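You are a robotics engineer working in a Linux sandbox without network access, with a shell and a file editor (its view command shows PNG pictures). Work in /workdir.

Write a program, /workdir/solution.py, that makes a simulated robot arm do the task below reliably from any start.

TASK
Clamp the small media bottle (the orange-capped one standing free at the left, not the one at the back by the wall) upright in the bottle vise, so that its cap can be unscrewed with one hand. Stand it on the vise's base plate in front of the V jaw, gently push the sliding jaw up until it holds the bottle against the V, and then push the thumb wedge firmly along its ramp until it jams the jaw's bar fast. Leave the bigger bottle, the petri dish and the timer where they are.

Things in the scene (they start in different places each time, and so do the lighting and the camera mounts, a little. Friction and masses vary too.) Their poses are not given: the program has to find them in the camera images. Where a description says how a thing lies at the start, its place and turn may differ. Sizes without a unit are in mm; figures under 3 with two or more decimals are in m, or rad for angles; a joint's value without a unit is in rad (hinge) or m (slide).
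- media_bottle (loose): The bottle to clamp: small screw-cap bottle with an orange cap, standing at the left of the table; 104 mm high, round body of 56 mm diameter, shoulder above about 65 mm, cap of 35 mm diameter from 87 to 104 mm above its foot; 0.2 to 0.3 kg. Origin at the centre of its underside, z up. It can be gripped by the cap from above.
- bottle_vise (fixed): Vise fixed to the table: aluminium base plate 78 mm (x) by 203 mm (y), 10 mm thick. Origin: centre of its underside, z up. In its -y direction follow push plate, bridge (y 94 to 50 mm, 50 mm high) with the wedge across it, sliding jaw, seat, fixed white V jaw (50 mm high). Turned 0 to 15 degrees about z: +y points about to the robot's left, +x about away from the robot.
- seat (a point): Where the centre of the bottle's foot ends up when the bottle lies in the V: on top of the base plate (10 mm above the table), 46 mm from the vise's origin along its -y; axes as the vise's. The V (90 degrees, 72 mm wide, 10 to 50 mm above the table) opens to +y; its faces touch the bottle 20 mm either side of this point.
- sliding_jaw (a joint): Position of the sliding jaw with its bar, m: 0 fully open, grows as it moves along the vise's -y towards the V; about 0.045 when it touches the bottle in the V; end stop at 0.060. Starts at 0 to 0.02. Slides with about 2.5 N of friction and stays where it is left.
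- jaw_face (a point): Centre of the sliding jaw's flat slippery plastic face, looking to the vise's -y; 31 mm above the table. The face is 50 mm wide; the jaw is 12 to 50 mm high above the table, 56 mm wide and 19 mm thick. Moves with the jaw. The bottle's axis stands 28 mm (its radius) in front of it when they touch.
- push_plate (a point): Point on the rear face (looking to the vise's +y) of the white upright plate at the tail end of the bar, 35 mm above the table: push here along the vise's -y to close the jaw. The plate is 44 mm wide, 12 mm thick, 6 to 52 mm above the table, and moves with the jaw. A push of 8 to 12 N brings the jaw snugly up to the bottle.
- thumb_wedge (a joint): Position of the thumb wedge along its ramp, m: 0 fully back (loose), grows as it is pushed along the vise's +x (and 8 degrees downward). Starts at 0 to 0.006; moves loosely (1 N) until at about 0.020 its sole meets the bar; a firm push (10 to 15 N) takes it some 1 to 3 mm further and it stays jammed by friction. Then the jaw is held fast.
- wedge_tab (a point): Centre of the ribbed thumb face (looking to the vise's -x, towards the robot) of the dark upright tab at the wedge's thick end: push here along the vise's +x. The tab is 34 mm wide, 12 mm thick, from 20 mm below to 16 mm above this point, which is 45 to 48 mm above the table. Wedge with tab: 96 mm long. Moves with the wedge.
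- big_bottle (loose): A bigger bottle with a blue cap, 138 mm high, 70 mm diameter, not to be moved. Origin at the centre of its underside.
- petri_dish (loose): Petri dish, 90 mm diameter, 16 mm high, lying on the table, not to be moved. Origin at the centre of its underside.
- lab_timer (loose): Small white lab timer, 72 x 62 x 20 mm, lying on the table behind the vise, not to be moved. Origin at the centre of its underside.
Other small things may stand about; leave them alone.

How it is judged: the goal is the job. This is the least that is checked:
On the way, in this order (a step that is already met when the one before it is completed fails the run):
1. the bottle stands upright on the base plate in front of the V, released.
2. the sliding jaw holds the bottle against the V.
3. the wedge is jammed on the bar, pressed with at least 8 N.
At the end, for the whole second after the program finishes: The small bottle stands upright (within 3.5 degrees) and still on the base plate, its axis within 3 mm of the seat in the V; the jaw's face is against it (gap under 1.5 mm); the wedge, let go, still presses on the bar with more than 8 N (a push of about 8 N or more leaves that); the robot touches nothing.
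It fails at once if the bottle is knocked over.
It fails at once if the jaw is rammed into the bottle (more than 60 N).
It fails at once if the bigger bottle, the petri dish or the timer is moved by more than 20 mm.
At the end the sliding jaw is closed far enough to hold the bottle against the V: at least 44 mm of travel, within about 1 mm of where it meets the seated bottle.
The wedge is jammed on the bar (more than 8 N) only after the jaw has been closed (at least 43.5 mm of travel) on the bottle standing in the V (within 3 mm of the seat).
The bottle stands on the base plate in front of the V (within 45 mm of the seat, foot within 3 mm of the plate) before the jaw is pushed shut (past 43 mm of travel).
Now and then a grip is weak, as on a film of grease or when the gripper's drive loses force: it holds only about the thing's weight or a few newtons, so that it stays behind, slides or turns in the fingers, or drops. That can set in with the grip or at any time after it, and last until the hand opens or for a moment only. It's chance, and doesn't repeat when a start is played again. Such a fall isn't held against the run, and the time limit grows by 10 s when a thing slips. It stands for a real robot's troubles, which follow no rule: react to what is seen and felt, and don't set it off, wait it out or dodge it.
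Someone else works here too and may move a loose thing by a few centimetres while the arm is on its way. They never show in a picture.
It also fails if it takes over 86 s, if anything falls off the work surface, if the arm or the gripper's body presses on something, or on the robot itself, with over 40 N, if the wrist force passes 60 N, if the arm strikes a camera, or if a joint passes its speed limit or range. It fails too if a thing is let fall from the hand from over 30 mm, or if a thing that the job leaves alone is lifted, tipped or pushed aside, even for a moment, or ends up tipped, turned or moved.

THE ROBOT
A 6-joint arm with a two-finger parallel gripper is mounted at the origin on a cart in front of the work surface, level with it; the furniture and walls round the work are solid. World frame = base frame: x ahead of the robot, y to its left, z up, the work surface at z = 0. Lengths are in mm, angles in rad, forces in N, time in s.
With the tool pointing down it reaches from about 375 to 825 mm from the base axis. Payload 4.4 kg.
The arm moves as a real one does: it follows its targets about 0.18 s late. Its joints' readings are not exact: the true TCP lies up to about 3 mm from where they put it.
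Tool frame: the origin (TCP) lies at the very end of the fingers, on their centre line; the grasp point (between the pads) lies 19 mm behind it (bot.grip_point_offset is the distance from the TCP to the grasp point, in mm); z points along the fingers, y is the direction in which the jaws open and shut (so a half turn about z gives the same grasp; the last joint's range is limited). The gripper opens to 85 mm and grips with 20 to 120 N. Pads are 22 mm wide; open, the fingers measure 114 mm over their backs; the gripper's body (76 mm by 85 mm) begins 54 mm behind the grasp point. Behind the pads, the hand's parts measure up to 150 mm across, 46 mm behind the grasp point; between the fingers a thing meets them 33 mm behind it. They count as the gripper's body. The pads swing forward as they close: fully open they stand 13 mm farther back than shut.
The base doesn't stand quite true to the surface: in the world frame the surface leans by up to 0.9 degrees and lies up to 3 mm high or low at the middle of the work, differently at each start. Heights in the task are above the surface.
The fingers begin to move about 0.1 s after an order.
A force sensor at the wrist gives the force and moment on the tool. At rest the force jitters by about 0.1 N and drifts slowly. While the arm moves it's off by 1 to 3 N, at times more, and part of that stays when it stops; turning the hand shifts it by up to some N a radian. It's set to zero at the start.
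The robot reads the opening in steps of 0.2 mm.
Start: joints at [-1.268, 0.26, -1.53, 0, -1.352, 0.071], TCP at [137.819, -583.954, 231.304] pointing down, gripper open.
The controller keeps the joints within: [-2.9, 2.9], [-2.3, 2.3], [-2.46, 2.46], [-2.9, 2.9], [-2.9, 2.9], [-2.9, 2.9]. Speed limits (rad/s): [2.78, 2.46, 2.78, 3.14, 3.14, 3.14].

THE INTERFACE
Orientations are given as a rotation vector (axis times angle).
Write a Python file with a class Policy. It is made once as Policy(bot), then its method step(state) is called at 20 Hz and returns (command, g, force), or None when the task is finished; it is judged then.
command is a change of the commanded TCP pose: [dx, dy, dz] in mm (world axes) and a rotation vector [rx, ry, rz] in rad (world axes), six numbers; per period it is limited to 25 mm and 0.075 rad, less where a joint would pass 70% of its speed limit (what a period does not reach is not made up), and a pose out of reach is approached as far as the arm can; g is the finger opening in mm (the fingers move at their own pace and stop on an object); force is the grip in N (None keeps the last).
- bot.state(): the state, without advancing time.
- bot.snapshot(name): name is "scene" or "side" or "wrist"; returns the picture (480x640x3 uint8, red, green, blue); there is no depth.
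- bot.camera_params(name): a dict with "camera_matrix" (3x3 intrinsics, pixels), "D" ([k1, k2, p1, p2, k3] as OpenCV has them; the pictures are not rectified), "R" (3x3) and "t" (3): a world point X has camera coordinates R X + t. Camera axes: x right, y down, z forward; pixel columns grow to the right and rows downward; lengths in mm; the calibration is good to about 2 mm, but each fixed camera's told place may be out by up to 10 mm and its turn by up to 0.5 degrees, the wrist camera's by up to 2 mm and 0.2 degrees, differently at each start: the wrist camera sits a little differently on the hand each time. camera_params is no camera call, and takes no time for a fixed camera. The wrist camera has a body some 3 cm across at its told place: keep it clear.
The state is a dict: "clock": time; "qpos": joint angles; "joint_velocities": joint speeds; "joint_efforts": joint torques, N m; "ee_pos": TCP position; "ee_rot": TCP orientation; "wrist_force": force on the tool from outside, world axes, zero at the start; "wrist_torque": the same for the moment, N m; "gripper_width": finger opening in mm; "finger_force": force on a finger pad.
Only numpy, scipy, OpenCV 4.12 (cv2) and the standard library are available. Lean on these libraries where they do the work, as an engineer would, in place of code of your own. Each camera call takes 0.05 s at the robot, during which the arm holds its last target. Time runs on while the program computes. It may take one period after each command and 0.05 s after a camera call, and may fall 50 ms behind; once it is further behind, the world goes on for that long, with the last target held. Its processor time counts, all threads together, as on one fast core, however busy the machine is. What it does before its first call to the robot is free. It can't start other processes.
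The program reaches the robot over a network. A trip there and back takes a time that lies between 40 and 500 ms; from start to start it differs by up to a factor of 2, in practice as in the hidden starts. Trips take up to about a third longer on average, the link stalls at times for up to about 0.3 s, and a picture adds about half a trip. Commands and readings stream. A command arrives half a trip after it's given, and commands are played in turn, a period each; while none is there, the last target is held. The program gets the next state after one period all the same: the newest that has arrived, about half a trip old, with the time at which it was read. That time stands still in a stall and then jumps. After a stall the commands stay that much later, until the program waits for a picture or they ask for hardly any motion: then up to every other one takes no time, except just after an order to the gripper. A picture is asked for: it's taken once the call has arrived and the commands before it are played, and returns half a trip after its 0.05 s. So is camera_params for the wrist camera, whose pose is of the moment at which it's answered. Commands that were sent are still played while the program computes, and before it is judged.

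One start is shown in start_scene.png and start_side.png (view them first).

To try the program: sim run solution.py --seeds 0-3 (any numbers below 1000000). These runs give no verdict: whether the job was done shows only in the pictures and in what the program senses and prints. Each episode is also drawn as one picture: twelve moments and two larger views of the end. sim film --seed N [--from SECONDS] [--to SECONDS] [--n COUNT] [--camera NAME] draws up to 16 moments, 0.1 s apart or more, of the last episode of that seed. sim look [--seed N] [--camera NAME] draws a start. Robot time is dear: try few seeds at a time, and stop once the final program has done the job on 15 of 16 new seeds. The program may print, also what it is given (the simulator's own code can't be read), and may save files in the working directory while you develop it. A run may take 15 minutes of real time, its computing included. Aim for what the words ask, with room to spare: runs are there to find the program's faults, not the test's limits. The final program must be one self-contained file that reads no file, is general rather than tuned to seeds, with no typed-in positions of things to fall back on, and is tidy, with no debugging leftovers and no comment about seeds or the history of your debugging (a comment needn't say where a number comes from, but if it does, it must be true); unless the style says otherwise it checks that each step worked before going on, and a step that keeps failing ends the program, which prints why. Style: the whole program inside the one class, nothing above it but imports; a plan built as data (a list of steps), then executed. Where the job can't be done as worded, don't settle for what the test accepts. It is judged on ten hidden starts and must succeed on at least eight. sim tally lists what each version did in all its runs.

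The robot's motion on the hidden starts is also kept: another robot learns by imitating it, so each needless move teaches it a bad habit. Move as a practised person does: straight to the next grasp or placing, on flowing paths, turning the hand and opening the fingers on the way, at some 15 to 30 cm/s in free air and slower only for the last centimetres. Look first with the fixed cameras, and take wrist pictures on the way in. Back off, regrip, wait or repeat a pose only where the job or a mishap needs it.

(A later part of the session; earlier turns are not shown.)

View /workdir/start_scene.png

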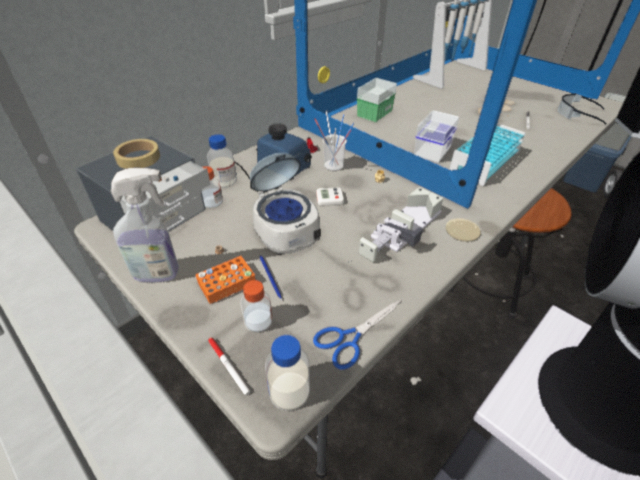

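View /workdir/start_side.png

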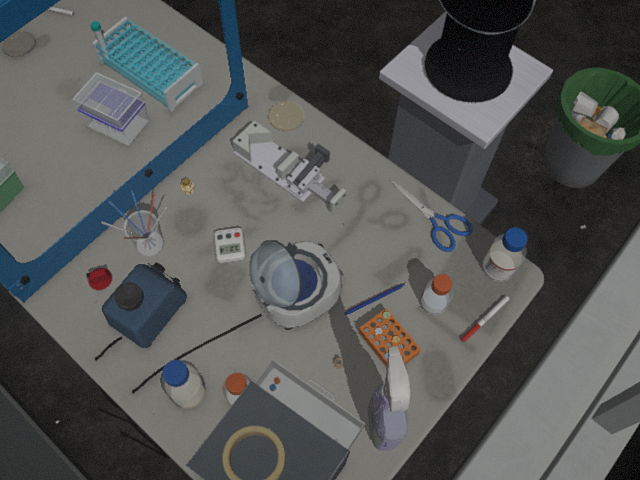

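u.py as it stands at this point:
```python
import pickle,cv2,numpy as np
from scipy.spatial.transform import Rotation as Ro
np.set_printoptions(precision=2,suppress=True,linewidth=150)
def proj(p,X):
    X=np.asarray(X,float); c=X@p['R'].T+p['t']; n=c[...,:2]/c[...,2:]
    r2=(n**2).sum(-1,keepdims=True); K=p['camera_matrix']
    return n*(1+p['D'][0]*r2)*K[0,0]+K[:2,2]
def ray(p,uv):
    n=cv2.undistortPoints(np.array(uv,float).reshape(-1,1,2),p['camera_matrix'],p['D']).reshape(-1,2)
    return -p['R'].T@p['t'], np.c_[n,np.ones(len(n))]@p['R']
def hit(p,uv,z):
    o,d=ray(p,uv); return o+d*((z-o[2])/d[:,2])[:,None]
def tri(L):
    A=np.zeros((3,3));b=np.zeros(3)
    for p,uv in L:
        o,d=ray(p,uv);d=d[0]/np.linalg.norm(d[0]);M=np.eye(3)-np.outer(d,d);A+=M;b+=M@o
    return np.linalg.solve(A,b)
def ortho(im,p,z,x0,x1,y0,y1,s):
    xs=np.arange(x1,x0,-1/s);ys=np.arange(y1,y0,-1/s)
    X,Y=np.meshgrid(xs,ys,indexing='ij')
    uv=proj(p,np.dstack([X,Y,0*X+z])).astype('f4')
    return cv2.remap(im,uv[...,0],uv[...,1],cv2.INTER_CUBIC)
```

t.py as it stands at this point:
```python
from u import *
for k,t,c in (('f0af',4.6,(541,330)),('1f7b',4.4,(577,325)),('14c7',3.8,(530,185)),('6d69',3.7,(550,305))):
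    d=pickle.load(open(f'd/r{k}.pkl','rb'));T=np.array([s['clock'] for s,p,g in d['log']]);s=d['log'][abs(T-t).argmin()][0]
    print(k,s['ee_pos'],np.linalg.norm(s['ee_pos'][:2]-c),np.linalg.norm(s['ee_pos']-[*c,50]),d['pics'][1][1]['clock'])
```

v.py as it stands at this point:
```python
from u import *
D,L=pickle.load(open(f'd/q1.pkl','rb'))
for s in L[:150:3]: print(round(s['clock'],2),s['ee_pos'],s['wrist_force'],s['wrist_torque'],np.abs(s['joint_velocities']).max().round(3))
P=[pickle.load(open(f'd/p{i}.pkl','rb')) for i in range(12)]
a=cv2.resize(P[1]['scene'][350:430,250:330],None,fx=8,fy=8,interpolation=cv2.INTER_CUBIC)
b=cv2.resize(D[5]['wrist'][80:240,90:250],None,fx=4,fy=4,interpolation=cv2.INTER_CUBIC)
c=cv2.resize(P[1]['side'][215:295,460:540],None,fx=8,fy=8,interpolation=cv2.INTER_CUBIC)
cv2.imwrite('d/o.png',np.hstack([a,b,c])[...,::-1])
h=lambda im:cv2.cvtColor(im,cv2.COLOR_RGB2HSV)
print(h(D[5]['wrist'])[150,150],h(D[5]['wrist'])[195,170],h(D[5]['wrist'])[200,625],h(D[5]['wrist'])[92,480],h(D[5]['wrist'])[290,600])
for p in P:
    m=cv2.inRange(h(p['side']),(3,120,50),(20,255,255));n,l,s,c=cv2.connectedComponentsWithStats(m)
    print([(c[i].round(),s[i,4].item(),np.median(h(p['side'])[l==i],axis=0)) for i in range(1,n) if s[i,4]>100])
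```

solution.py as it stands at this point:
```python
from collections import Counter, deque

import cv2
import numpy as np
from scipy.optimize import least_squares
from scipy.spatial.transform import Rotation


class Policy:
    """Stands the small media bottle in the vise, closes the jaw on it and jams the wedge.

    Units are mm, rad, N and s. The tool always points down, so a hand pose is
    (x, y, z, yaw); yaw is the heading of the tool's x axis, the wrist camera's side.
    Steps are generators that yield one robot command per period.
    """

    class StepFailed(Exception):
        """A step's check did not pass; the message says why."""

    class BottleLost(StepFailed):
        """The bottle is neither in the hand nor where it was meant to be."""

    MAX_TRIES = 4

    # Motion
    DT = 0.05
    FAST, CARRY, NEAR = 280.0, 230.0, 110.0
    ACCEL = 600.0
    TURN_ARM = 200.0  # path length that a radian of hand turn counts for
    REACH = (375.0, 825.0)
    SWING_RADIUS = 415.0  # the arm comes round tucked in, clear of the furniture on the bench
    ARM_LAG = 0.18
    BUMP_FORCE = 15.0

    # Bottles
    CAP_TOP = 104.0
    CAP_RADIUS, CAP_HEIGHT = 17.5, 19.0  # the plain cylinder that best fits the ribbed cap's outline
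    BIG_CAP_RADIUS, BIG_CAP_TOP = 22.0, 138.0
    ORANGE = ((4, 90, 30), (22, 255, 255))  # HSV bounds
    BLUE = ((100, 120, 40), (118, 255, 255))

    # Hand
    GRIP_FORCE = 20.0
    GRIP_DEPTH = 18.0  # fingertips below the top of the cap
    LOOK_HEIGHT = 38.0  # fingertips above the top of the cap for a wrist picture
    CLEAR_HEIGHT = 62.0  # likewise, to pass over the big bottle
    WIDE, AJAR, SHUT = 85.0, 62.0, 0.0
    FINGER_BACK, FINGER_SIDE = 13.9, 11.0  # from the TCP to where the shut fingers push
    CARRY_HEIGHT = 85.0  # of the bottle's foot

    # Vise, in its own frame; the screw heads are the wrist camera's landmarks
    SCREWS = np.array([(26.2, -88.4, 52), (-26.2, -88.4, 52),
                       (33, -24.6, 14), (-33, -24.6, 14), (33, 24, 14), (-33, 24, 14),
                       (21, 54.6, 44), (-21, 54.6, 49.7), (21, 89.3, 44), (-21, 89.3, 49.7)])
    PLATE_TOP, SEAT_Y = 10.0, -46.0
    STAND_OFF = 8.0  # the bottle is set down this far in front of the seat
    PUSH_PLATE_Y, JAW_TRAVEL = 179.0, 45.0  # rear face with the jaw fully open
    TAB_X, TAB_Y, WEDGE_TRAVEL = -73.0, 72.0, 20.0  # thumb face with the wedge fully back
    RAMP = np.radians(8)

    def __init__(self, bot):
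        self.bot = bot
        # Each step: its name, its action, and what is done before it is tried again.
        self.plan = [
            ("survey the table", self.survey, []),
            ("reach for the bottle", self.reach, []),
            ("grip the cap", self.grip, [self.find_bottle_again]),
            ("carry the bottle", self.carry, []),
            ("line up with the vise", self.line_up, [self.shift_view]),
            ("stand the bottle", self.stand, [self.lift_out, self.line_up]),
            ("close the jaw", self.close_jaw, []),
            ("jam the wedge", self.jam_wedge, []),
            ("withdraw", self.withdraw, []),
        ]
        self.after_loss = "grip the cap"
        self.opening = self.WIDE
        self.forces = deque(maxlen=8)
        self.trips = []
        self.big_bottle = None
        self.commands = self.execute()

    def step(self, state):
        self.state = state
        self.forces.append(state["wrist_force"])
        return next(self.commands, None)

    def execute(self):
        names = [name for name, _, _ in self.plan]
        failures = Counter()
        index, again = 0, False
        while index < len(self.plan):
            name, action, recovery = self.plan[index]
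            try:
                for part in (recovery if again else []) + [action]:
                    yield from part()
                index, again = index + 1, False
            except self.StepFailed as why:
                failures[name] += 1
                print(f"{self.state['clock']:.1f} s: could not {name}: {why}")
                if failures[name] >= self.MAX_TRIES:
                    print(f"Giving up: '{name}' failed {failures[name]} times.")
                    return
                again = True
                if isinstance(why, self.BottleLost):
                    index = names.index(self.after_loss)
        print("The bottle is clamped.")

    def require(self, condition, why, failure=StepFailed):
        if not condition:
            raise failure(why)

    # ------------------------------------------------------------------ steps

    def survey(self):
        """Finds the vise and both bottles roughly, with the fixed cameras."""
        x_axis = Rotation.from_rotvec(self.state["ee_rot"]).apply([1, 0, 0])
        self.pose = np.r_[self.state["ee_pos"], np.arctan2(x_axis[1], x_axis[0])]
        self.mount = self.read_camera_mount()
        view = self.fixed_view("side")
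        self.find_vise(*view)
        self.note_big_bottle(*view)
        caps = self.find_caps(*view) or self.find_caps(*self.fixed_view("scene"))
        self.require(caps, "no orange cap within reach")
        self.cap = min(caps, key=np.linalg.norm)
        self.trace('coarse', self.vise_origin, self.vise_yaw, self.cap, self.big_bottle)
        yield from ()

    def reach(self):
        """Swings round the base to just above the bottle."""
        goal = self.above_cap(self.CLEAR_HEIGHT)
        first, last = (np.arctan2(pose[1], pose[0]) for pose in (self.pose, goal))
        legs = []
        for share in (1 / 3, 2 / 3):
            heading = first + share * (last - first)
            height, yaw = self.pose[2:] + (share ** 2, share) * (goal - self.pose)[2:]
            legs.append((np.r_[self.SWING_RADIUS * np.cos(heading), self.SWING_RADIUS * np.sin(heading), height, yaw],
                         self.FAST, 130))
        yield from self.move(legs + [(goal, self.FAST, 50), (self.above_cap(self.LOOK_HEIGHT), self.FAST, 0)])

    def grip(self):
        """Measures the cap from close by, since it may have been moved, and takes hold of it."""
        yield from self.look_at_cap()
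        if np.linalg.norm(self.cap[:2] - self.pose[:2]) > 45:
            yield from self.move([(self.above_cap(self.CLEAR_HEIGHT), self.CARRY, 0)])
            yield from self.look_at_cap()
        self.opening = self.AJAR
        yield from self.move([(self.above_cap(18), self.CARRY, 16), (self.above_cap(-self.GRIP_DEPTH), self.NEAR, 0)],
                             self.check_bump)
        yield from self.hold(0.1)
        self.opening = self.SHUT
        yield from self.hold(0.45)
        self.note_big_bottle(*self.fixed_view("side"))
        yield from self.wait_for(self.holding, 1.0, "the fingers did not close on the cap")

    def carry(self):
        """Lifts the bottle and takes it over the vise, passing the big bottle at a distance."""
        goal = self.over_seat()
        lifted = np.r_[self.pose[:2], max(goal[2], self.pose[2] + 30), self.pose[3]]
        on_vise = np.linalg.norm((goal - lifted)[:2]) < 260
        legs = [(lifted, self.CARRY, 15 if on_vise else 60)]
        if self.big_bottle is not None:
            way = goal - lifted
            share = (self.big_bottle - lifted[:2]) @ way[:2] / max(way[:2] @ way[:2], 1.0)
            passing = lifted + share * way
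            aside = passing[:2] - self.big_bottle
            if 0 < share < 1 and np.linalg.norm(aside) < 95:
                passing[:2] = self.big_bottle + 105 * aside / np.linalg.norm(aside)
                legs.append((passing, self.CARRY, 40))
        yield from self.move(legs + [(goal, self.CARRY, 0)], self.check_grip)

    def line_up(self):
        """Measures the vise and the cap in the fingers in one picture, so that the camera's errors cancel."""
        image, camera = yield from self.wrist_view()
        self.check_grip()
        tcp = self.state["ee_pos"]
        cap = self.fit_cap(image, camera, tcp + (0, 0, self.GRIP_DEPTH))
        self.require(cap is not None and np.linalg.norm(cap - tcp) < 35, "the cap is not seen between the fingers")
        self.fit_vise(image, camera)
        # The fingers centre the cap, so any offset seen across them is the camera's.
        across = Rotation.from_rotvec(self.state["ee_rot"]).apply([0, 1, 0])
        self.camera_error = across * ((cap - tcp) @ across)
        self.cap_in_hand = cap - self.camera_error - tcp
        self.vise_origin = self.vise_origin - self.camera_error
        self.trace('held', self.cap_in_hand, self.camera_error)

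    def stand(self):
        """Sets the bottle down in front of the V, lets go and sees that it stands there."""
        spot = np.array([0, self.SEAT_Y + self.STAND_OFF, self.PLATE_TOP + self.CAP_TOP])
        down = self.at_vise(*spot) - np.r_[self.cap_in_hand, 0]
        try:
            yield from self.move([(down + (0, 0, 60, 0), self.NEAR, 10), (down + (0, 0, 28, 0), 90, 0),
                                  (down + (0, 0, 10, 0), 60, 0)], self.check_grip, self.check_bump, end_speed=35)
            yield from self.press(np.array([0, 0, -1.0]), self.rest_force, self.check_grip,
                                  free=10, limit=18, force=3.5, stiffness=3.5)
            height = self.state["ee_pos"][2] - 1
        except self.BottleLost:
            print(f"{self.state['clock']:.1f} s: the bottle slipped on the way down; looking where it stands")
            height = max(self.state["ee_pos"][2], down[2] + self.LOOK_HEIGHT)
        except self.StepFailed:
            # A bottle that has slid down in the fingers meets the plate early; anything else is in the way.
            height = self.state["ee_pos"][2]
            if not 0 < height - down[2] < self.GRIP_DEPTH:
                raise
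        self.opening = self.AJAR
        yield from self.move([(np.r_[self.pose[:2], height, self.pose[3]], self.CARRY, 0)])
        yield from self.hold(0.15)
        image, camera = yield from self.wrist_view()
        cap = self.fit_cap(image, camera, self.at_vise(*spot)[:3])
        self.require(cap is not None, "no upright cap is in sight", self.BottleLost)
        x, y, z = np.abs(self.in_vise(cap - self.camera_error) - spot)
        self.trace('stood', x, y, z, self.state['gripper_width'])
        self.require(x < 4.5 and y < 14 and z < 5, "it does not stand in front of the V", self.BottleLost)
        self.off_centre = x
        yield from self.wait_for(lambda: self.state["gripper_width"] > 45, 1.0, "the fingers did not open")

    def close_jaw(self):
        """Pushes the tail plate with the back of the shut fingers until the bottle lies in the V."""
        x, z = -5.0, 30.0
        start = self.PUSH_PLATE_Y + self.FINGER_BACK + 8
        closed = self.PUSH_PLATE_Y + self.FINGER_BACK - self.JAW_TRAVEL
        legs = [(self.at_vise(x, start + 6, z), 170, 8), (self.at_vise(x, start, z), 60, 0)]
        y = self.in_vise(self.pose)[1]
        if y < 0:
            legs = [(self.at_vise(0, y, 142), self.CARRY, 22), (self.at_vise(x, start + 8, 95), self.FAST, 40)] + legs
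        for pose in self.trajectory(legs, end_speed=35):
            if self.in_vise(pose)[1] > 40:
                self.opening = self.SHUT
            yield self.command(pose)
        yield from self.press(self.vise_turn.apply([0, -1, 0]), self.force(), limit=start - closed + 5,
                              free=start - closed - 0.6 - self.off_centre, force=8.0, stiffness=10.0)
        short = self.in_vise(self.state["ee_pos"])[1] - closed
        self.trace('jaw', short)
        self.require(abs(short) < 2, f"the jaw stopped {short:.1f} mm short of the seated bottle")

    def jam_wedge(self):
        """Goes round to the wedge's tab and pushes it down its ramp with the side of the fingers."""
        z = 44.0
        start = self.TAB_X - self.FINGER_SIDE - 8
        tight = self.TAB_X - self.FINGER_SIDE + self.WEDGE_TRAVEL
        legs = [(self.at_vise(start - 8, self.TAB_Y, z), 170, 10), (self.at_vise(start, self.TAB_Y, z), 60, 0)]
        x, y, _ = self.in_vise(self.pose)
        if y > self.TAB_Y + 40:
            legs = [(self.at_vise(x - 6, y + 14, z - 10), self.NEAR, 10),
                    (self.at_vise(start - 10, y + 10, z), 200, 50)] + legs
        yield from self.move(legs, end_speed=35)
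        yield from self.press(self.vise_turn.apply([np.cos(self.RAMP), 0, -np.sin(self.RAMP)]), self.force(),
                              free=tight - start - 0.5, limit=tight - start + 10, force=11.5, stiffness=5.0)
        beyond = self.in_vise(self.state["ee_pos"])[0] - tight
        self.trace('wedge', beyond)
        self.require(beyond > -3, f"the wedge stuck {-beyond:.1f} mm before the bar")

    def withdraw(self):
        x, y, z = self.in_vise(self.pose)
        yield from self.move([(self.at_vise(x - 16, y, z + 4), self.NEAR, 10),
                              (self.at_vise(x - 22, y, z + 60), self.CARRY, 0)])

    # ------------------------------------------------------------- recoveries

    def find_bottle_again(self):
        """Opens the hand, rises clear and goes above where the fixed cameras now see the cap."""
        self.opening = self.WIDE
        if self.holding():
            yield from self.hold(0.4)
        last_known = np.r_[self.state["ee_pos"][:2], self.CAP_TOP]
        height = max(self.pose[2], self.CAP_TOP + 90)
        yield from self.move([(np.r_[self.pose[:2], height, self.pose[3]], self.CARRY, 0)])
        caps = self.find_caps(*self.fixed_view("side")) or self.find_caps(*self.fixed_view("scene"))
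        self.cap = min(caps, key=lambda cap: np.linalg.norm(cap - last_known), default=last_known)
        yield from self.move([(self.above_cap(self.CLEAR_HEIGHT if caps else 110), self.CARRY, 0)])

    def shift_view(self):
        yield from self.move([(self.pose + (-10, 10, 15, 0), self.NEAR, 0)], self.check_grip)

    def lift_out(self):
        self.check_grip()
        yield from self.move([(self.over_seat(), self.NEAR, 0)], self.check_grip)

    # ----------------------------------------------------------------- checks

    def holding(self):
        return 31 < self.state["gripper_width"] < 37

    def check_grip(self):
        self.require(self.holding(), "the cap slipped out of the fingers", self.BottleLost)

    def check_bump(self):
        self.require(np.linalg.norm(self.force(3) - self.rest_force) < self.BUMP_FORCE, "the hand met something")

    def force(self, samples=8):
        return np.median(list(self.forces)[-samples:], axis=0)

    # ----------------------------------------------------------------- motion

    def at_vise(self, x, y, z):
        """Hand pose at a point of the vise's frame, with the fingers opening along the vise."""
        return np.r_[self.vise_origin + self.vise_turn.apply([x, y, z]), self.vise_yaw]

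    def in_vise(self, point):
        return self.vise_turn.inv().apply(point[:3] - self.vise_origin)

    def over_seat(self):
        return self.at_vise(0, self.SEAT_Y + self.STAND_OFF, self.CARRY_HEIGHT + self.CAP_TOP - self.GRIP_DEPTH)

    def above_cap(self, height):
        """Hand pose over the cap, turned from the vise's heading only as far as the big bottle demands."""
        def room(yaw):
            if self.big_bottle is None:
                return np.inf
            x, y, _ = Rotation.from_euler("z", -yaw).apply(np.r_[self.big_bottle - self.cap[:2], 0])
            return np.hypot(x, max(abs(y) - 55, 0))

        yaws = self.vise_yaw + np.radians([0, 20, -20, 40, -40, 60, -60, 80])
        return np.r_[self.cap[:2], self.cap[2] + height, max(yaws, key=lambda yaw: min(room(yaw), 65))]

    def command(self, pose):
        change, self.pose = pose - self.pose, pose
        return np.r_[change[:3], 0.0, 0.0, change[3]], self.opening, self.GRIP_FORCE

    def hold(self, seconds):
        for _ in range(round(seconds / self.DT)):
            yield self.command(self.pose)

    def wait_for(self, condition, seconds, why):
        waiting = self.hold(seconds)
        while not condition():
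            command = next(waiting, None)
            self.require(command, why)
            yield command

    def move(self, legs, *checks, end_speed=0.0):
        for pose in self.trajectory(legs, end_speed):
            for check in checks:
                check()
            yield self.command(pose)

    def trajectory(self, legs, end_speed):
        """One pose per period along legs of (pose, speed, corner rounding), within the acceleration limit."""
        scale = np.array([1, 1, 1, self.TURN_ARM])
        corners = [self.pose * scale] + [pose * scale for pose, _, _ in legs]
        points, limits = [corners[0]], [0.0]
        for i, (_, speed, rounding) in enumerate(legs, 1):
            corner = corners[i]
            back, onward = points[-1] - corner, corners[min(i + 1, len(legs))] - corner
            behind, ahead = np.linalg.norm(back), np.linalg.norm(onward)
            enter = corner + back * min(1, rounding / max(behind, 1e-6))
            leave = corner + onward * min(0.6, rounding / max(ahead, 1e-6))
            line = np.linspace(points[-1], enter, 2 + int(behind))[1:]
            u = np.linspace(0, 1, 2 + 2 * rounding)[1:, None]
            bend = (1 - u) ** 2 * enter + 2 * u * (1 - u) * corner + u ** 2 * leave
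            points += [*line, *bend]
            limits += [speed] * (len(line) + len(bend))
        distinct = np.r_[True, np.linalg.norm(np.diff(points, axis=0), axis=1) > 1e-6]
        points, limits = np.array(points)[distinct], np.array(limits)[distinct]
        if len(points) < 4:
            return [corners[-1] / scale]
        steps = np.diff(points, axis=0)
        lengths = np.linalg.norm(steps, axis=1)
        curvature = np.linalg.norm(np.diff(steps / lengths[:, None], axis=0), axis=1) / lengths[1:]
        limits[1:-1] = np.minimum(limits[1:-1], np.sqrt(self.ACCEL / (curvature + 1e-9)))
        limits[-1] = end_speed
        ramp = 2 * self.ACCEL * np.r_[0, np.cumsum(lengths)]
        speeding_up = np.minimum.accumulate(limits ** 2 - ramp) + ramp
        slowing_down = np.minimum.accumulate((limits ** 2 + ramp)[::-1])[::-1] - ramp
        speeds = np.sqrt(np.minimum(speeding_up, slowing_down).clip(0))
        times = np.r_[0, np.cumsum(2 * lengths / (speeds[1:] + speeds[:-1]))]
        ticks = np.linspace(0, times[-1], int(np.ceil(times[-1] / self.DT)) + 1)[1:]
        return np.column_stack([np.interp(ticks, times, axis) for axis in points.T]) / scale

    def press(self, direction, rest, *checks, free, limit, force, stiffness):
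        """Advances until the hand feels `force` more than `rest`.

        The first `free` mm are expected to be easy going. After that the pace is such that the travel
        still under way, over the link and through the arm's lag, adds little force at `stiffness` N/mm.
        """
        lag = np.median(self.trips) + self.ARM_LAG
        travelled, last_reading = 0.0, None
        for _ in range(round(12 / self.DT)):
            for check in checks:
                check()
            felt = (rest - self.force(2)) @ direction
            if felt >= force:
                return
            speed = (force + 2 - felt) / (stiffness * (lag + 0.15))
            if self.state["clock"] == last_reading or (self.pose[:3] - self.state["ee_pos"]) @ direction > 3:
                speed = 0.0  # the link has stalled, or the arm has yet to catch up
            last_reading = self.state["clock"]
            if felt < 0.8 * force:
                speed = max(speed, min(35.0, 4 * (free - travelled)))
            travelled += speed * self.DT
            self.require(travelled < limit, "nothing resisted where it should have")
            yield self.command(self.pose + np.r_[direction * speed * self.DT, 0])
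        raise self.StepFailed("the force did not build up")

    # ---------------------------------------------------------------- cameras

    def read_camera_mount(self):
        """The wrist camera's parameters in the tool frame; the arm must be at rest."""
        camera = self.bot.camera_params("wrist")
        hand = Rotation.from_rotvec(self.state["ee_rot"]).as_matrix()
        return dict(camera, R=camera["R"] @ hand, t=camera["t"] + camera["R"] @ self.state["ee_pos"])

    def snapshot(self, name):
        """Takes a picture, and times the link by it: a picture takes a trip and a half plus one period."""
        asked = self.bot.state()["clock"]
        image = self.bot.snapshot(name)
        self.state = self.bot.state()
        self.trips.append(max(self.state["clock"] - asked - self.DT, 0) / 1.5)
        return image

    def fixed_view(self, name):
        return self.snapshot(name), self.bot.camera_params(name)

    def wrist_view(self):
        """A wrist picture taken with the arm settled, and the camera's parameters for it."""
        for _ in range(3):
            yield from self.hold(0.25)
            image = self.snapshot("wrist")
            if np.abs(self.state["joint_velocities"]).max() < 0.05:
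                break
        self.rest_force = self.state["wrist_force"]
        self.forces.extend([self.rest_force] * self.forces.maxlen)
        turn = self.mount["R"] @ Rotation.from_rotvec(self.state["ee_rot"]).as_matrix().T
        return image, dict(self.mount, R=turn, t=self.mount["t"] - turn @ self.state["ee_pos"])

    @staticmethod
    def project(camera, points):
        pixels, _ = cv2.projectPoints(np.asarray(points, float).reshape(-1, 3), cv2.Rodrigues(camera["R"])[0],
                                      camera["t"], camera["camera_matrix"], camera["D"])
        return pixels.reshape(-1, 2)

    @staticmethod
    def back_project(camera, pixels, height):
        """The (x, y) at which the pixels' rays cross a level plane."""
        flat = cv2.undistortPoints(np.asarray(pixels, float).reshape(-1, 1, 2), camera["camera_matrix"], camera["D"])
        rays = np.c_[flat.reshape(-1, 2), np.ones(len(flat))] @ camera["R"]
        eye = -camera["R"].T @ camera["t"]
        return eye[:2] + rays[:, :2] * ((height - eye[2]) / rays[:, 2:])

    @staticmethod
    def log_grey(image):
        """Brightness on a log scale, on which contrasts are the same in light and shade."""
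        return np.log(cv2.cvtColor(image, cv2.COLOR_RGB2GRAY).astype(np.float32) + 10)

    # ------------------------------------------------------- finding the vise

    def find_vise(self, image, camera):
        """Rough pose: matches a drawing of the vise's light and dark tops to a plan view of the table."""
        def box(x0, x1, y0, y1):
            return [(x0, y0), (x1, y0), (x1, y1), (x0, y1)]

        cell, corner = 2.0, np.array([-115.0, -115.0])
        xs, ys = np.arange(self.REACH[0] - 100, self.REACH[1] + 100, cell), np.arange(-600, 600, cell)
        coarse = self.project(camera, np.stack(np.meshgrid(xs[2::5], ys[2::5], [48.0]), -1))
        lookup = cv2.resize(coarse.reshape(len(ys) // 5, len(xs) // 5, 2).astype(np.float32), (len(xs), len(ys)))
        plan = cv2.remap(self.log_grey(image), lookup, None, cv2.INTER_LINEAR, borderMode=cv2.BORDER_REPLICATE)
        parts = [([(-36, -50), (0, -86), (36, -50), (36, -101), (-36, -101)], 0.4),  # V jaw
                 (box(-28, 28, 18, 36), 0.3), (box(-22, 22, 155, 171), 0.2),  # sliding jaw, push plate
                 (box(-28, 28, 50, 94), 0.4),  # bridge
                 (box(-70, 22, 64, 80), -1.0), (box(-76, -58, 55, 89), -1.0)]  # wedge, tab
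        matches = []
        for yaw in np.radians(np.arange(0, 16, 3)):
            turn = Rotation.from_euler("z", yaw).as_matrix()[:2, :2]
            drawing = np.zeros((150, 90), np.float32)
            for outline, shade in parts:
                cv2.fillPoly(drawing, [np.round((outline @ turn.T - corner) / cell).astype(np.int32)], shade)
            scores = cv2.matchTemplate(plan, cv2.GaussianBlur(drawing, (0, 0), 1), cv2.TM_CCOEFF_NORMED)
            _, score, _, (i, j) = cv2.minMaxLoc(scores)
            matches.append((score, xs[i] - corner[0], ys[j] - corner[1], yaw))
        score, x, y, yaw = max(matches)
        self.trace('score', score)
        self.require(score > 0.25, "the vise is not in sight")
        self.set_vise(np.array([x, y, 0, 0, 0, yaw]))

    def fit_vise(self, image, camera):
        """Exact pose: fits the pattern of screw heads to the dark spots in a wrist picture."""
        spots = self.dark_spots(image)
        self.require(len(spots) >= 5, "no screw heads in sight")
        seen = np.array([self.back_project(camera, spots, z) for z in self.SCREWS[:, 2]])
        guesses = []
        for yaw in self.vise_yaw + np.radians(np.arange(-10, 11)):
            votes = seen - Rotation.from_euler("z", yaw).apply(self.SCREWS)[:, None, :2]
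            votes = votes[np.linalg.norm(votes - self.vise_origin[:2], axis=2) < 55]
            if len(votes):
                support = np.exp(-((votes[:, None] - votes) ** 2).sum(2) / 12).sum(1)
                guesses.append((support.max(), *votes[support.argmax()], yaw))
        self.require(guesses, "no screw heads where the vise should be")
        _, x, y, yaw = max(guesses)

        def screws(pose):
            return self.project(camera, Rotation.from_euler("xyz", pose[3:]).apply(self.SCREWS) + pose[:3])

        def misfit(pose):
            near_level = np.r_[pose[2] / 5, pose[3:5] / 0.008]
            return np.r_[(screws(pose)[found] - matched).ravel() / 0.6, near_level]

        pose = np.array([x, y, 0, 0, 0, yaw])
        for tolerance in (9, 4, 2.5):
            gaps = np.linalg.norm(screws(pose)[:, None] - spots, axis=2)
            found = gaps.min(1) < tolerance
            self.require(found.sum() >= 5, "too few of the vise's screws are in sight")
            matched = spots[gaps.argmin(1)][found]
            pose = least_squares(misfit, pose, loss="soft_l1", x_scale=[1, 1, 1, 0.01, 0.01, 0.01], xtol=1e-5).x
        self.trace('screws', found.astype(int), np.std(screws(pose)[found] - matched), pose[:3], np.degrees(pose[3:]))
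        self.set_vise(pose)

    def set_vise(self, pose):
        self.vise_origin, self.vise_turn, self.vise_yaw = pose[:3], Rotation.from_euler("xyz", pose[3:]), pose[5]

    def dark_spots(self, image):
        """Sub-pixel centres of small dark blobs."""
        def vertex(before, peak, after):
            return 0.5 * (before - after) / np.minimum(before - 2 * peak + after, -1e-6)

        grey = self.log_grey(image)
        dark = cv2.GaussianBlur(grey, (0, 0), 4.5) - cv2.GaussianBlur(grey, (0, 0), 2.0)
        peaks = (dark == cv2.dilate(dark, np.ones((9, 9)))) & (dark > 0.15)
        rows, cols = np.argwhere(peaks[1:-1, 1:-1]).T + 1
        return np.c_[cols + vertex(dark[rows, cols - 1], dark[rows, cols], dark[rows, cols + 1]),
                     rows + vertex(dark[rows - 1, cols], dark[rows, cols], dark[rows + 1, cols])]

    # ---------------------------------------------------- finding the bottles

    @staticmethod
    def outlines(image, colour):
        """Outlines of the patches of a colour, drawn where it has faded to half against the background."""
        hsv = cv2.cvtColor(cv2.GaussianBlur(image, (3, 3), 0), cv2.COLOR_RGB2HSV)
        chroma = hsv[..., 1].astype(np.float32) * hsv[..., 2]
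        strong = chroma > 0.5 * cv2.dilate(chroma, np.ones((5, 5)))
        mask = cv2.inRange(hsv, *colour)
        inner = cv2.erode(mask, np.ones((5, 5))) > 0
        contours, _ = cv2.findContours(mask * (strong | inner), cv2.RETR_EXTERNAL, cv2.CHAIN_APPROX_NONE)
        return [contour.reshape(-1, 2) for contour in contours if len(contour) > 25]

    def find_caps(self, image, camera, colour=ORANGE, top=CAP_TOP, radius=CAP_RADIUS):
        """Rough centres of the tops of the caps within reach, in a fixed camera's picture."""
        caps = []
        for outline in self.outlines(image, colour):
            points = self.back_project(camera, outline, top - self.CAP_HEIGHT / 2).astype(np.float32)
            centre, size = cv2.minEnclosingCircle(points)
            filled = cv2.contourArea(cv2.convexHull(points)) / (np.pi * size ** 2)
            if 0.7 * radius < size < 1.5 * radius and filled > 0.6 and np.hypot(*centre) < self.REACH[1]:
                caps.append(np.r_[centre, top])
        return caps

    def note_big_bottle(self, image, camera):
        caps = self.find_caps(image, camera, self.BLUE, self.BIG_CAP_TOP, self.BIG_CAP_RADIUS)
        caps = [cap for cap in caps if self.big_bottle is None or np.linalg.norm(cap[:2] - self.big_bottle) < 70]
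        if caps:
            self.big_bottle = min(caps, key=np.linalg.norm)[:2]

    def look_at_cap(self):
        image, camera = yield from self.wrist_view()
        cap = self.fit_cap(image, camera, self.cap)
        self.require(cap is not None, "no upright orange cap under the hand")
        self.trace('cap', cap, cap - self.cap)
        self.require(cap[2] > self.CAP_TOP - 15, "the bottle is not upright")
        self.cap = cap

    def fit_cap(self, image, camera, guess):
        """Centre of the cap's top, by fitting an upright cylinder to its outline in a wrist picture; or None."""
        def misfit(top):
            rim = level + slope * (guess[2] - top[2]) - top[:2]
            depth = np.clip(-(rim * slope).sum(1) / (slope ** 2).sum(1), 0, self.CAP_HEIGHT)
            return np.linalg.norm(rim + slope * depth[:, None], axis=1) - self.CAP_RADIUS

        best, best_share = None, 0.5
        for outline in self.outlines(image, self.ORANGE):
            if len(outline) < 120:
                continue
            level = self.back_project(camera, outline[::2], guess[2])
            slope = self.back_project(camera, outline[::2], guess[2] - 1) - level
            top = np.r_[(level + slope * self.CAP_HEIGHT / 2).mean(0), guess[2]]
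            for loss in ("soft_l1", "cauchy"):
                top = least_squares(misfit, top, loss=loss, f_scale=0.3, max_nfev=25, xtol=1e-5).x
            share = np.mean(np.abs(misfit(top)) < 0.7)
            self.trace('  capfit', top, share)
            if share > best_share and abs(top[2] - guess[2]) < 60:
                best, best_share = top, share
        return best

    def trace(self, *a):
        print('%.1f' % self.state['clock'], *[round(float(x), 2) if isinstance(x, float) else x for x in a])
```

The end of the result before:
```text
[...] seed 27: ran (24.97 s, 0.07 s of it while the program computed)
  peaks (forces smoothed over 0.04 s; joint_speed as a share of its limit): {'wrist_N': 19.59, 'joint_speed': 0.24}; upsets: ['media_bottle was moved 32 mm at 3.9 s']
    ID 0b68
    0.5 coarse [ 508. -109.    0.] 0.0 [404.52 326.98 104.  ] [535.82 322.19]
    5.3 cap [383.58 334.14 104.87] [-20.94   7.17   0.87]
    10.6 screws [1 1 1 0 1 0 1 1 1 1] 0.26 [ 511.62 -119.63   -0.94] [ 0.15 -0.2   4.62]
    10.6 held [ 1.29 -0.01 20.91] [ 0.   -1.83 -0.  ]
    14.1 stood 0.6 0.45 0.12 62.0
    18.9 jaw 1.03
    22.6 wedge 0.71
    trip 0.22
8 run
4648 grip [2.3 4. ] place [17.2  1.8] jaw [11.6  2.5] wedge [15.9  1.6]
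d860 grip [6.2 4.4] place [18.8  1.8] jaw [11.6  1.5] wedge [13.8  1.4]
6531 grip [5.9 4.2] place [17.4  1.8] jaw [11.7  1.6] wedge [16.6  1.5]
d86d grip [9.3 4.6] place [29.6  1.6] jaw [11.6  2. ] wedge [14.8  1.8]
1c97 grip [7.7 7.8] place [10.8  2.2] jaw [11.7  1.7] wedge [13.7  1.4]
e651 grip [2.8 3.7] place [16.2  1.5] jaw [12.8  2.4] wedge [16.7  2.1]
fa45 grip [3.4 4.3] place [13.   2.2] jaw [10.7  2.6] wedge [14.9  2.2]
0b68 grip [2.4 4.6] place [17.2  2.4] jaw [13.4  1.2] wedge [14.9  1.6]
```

```bash
cd /workdir; cat > t.py <<'E'
from u import *
from solution import Policy
P=Policy(None);P.state={'clock':0};P.trace=lambda *a:0
rows=[]
for k in ('d860','d86d','1c97','e651'):
    d=pickle.load(open(f'd/r{k}.pkl','rb'));(im,c),s=d['pics'][0]
    v=im.copy()
    for o in P.outlines(im,P.BLUE):
        v[o[:,1],o[:,0]]=(255,255,0)
        pts=P.back_project(c,o,129).astype('f4');ce,sz=cv2.minEnclosingCircle(pts)
        if ce[1]>200: print(k,np.array(ce),round(sz,1),round(cv2.contourArea(cv2.convexHull(pts))/np.pi/sz**2,2))
    w=d['pics'][-1][0][0].copy()
    for o in P.outlines(w,P.ORANGE): w[o[:,1],o[:,0]]=(0,255,0)
    rows.append(np.hstack([cv2.resize(v[180:360,360:600],(640,480)),d['pics'][1][0][0],cv2.resize(w[200:440,220:540],(640,480))]))
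    print([P.find_caps(*r,P.BLUE,138,22) for r,s in d['pics'] if r[1]['camera_matrix'][0,0]>600])
cv2.imwrite('d/o.png',np.vstack(rows)[...,::-1])
E
python3 t.py
```

View /workdir/d/o.png

```text
d860 [664.76 231.78] 57.7 0.06
d860 [478.55 242.76] 36.7 0.42
d860 [442.55 264.27] 52.9 0.43
[[], []]
d86d [663.75 224.02] 59.4 0.06
d86d [475.53 235.39] 37.8 0.43
d86d [439.24 258.96] 57.6 0.4
[[], []]
1c97 [673.7  217.15] 57.0 0.06
1c97 [487.1  229.43] 37.7 0.42
1c97 [451.35 233.36] 36.5 0.44
1c97 [398.45 312.13] 26.6 0.78
[[array([398.14, 312.1 , 138.  ])], [], [], []]
e651 [668.64 236.97] 55.9 0.05
e651 [440.98 349.5 ] 26.2 0.8
e651 [478.07 251.38] 37.1 0.44
e651 [444.41 254.94] 37.2 0.45
[[array([440.7 , 349.47, 138.  ])], [array([440.72, 350.92, 138.  ])]]
```

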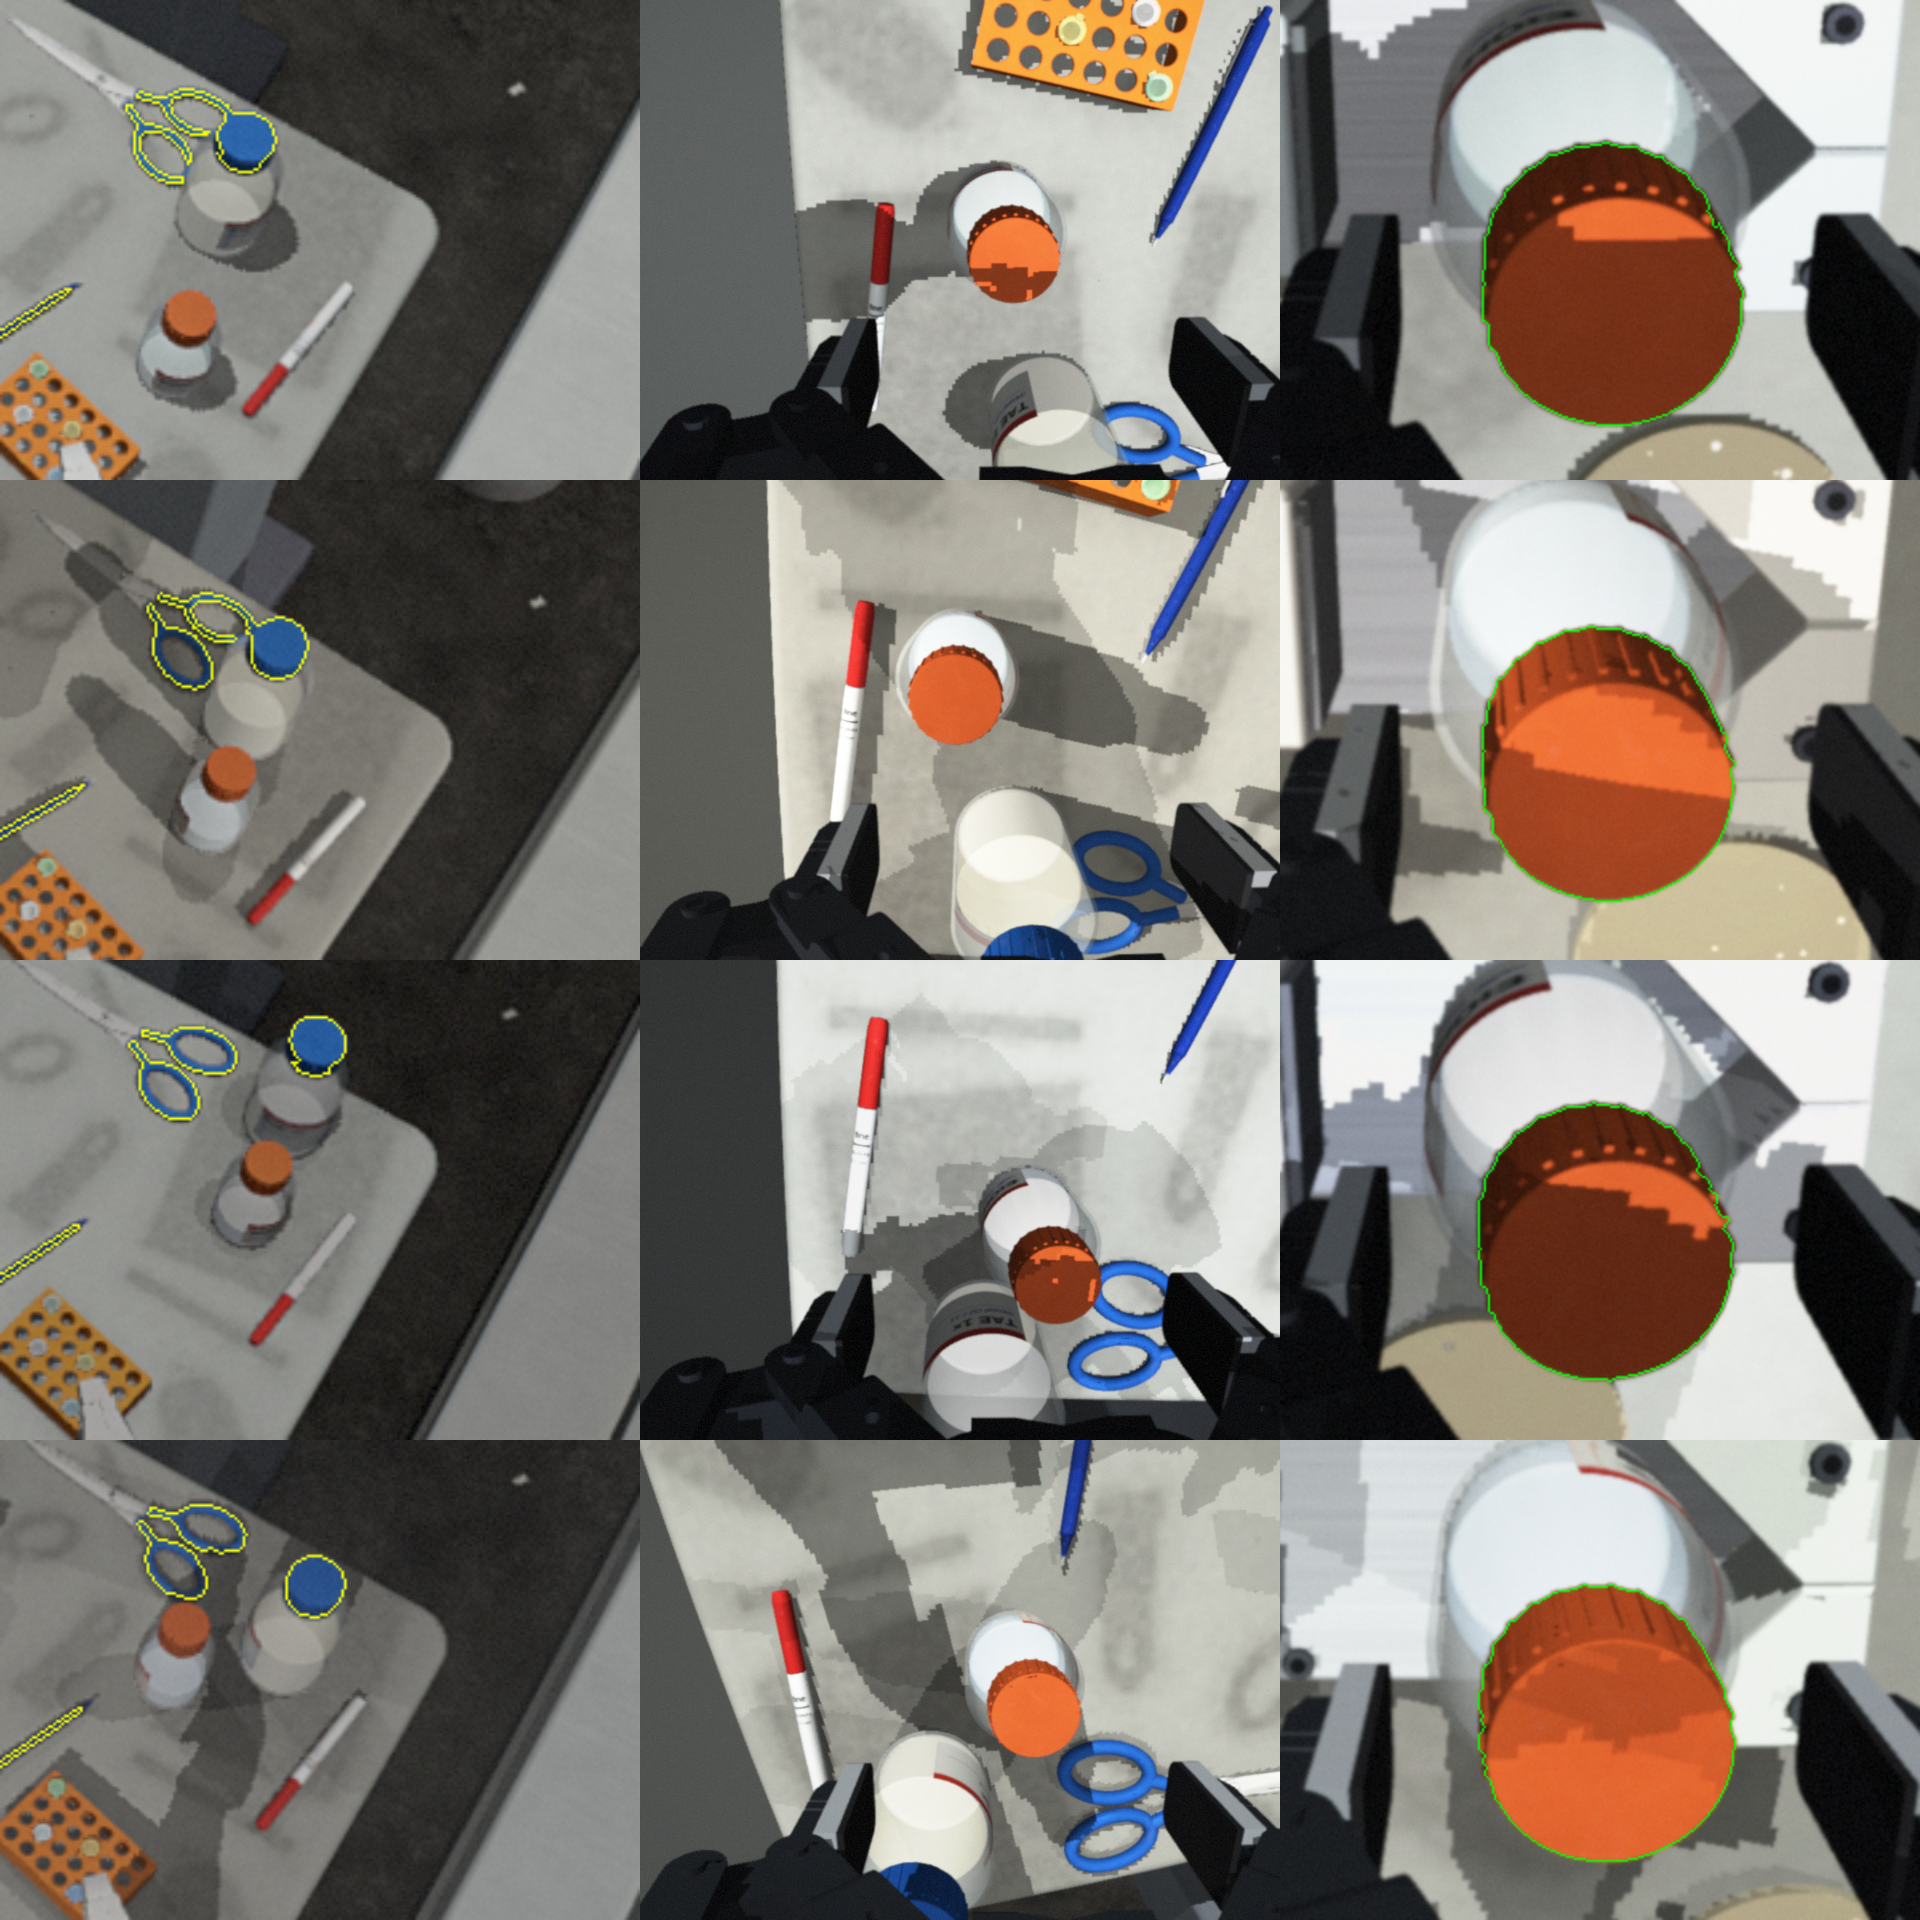

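```bash
cd /workdir; python3 - <<'E'
s=open('solution.py').read()
def R(a,b):
    global s
    assert s.count(a)==1,a
    s=s.replace(a,b)
def B(a,b,new):
    global s
    i,j=s.index(a),s.index(b);s=s[:i]+new+s[j:]
R('''        """Outlines of the patches of a colour, drawn where it has faded to half against the background."""''',
'''        """Outlines of the solid patches of a colour, drawn where it has faded to half against the background."""''')
R('''        mask = cv2.inRange(hsv, *colour)
''','''        mask = cv2.morphologyEx(cv2.inRange(hsv, *colour), cv2.MORPH_OPEN,
                                cv2.getStructuringElement(cv2.MORPH_ELLIPSE, (11, 11)))
''')
B('    def carry','    def line_up','''    def carry(self):
        """Lifts the bottle and takes it over the vise, giving the big bottle a wide berth."""
        goal = self.over_seat()
        lifted = self.clear_of_big_bottle(np.r_[self.pose[:2], max(goal[2], self.pose[2] + 30), self.pose[3]])
        way = goal - lifted
        beside_vise = np.linalg.norm(way[:2]) < 260
        legs = [(lifted, self.CARRY, 15 if beside_vise else 60)]
        if self.big_bottle is not None:
            share = (self.big_bottle - lifted[:2]) @ way[:2] / max(way[:2] @ way[:2], 1.0)
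            if 0 < share < 1:
                legs.append((self.clear_of_big_bottle(lifted + share * way), self.CARRY, 40))
        yield from self.move(legs + [(goal, self.CARRY, 0)], self.check_grip)

''')
R('''    def above_cap(''','''    def clear_of_big_bottle(self, pose):
        if self.big_bottle is None:
            return pose
        aside = pose[:2] - self.big_bottle
        return np.r_[self.big_bottle + aside * max(1, self.BERTH / np.linalg.norm(aside)), pose[2:]]

    def above_cap(''')
R('''    ORANGE =''','''    BERTH = 105.0  # between the two bottles' axes while the small one is carried
    ORANGE =''')
R('z < 5,','z < 8,')
open('solution.py','w').write(s)
E
cat > t.py <<'E'
from u import *
import glob
from solution import Policy
P=Policy(None);P.state={'clock':0};P.trace=lambda *a:0
f=lambda c:[x[:2].round().tolist() for x in c]
for i in range(12):
    d=pickle.load(open(f'd/p{i}.pkl','rb'));print([(f(P.find_caps(d[n],d[n+'_p'])),f(P.find_caps(d[n],d[n+'_p'],P.BLUE,138,22))) for n in ('side','scene')])
for g in glob.glob('d/r*.pkl'):
    d=pickle.load(open(g,'rb'))
    print(g,[(f(P.find_caps(*r)),f(P.find_caps(*r,P.BLUE,138,22))) for r,s in d['pics'] if r[1]['camera_matrix'][0,0]>600][:2], end=' ')
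    r,s=d['pics'][-1];c=P.fit_cap(*r,s['ee_pos']+[0,0,20]); print(c is not None and Ro.from_rotvec(d['r']).inv().apply(c-d['o']))
E
python3 t.py
```

```text
[([[691.0, 301.0], [478.0, 326.0]], [[586.0, 308.0]]), ([[480.0, 331.0]], [[584.0, 315.0]])]
[([[685.0, 305.0], [381.0, 359.0]], [[577.0, 314.0]]), ([[388.0, 351.0], [587.0, 354.0]], [[582.0, 304.0]])]
[([[705.0, 310.0], [541.0, 189.0]], [[593.0, 305.0]]), ([[515.0, 194.0]], [[569.0, 305.0]])]
[([[680.0, 304.0], [553.0, 305.0]], [[427.0, 335.0]]), ([], [[419.0, 340.0]])]
[([[679.0, 318.0], [444.0, 290.0]], [[579.0, 297.0], [485.0, -299.0]]), ([[453.0, 290.0]], [[589.0, 299.0]])]
[([[462.0, 329.0]], [[559.0, 302.0]]), ([[469.0, 332.0]], [[565.0, 305.0]])]
[([[561.0, 314.0]], [[427.0, 333.0]]), ([], [[433.0, 323.0]])]
[([[507.0, 183.0]], [[422.0, 331.0]]), ([[502.0, 186.0]], [[422.0, 331.0]])]
[([[539.0, 317.0]], [[436.0, 315.0]]), ([], [[454.0, 325.0]])]
[([[582.0, 330.0]], [[471.0, 338.0]]), ([], [[460.0, 335.0]])]
[([[567.0, 332.0]], [[434.0, 339.0]]), ([], [[445.0, 330.0], [652.0, 127.0]])]
[([[489.0, 187.0]], [[582.0, 309.0]]), ([[469.0, 193.0]], [[562.0, 314.0]])]
d/ra994.pkl [([[507.0, 183.0]], [[422.0, 331.0], [480.0, -299.0]]), ([[511.0, 183.0]], [[422.0, 331.0], [480.0, -299.0]])] [  1.08 -38.33 114.65]
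d/r1c97.pkl [([[490.0, 327.0]], [[398.0, 312.0]]), ([[478.0, 295.0]], [])] [  0.2  -37.82 113.91]
d/r0fb0.pkl [([[567.0, 332.0]], [[434.0, 339.0]]), ([[568.0, 334.0]], [])] [  0.08 -38.25 114.94]
d/ra0c9.pkl [([[462.0, 329.0]], [[559.0, 303.0]]), ([[466.0, 330.0]], [[559.0, 303.0]])] [  0.34 -38.97 114.48]
d/r9458.pkl [([[561.0, 314.0]], [[427.0, 334.0]]), ([[560.0, 314.0]], [])] [  0.19 -39.75 114.38]
d/r6531.pkl [([[476.0, 312.0]], [[572.0, 292.0]]), ([[479.0, 310.0]], [[571.0, 293.0]])] [  0.22 -38.62 114.92]
d/rfa45.pkl [([[491.0, 291.0]], [[583.0, 304.0]]), ([[492.0, 291.0]], [[584.0, 305.0], [484.0, -296.0]])] [  0.39 -38.44 114.5 ]
d/rd86d.pkl [([[522.0, 317.0]], [[432.0, 295.0]]), ([[543.0, 333.0]], [])] [ -0.02 -38.56 116.67]
d/r0b68.pkl [([[404.0, 327.0]], [[536.0, 324.0]]), ([[378.0, 344.0]], [[536.0, 324.0]])] [  0.45 -39.35 114.14]
d/r1f7b.pkl [([[582.0, 330.0]], [[470.0, 338.0]]), ([[563.0, 317.0]], [])] [ -0.34 -40.25 114.54]
d/r14c7.pkl [([[705.0, 310.0], [541.0, 189.0]], [[593.0, 305.0]]), ([[705.0, 310.0], [560.0, 178.0]], [[593.0, 305.0]])] [  0.33 -38.92 114.85]
d/r6d69.pkl [([[693.0, 300.0], [553.0, 305.0]], [[427.0, 335.0]]), ([[541.0, 326.0]], [])] [  0.2  -38.66 113.19]
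d/r7b69.pkl [([[691.0, 301.0], [478.0, 326.0]], [[586.0, 308.0]])] False
d/r5a44.pkl [([[680.0, 319.0], [444.0, 290.0]], [[579.0, 297.0], [485.0, -299.0]]), ([[680.0, 319.0], [444.0, 290.0]], [[579.0, 297.0], [485.0, -299.0]])] [  0.42 -38.94 114.2 ]
d/r4648.pkl [([[459.0, 315.0]], [[590.0, 296.0], [488.0, -309.0]]), ([[438.0, 331.0]], [[590.0, 297.0], [488.0, -309.0]])] [  0.55 -38.32 115.32]
d/rf0af.pkl [([[539.0, 317.0]], [[436.0, 316.0]]), ([[551.0, 333.0]], [])] [  0.03 -39.   115.69]
d/rd860.pkl [([[567.0, 330.0]], [[440.0, 298.0]]), ([[568.0, 326.0]], [])] [  0.31 -38.47 114.9 ]
d/re651.pkl [([[690.0, 312.0], [506.0, 284.0]], [[440.0, 351.0], [473.0, -293.0]]), ([[690.0, 312.0], [508.0, 281.0]], [[440.0, 351.0], [610.0, -266.0], [472.0, -294.0]])] [  0.55 -38.59 116.7 ]
```

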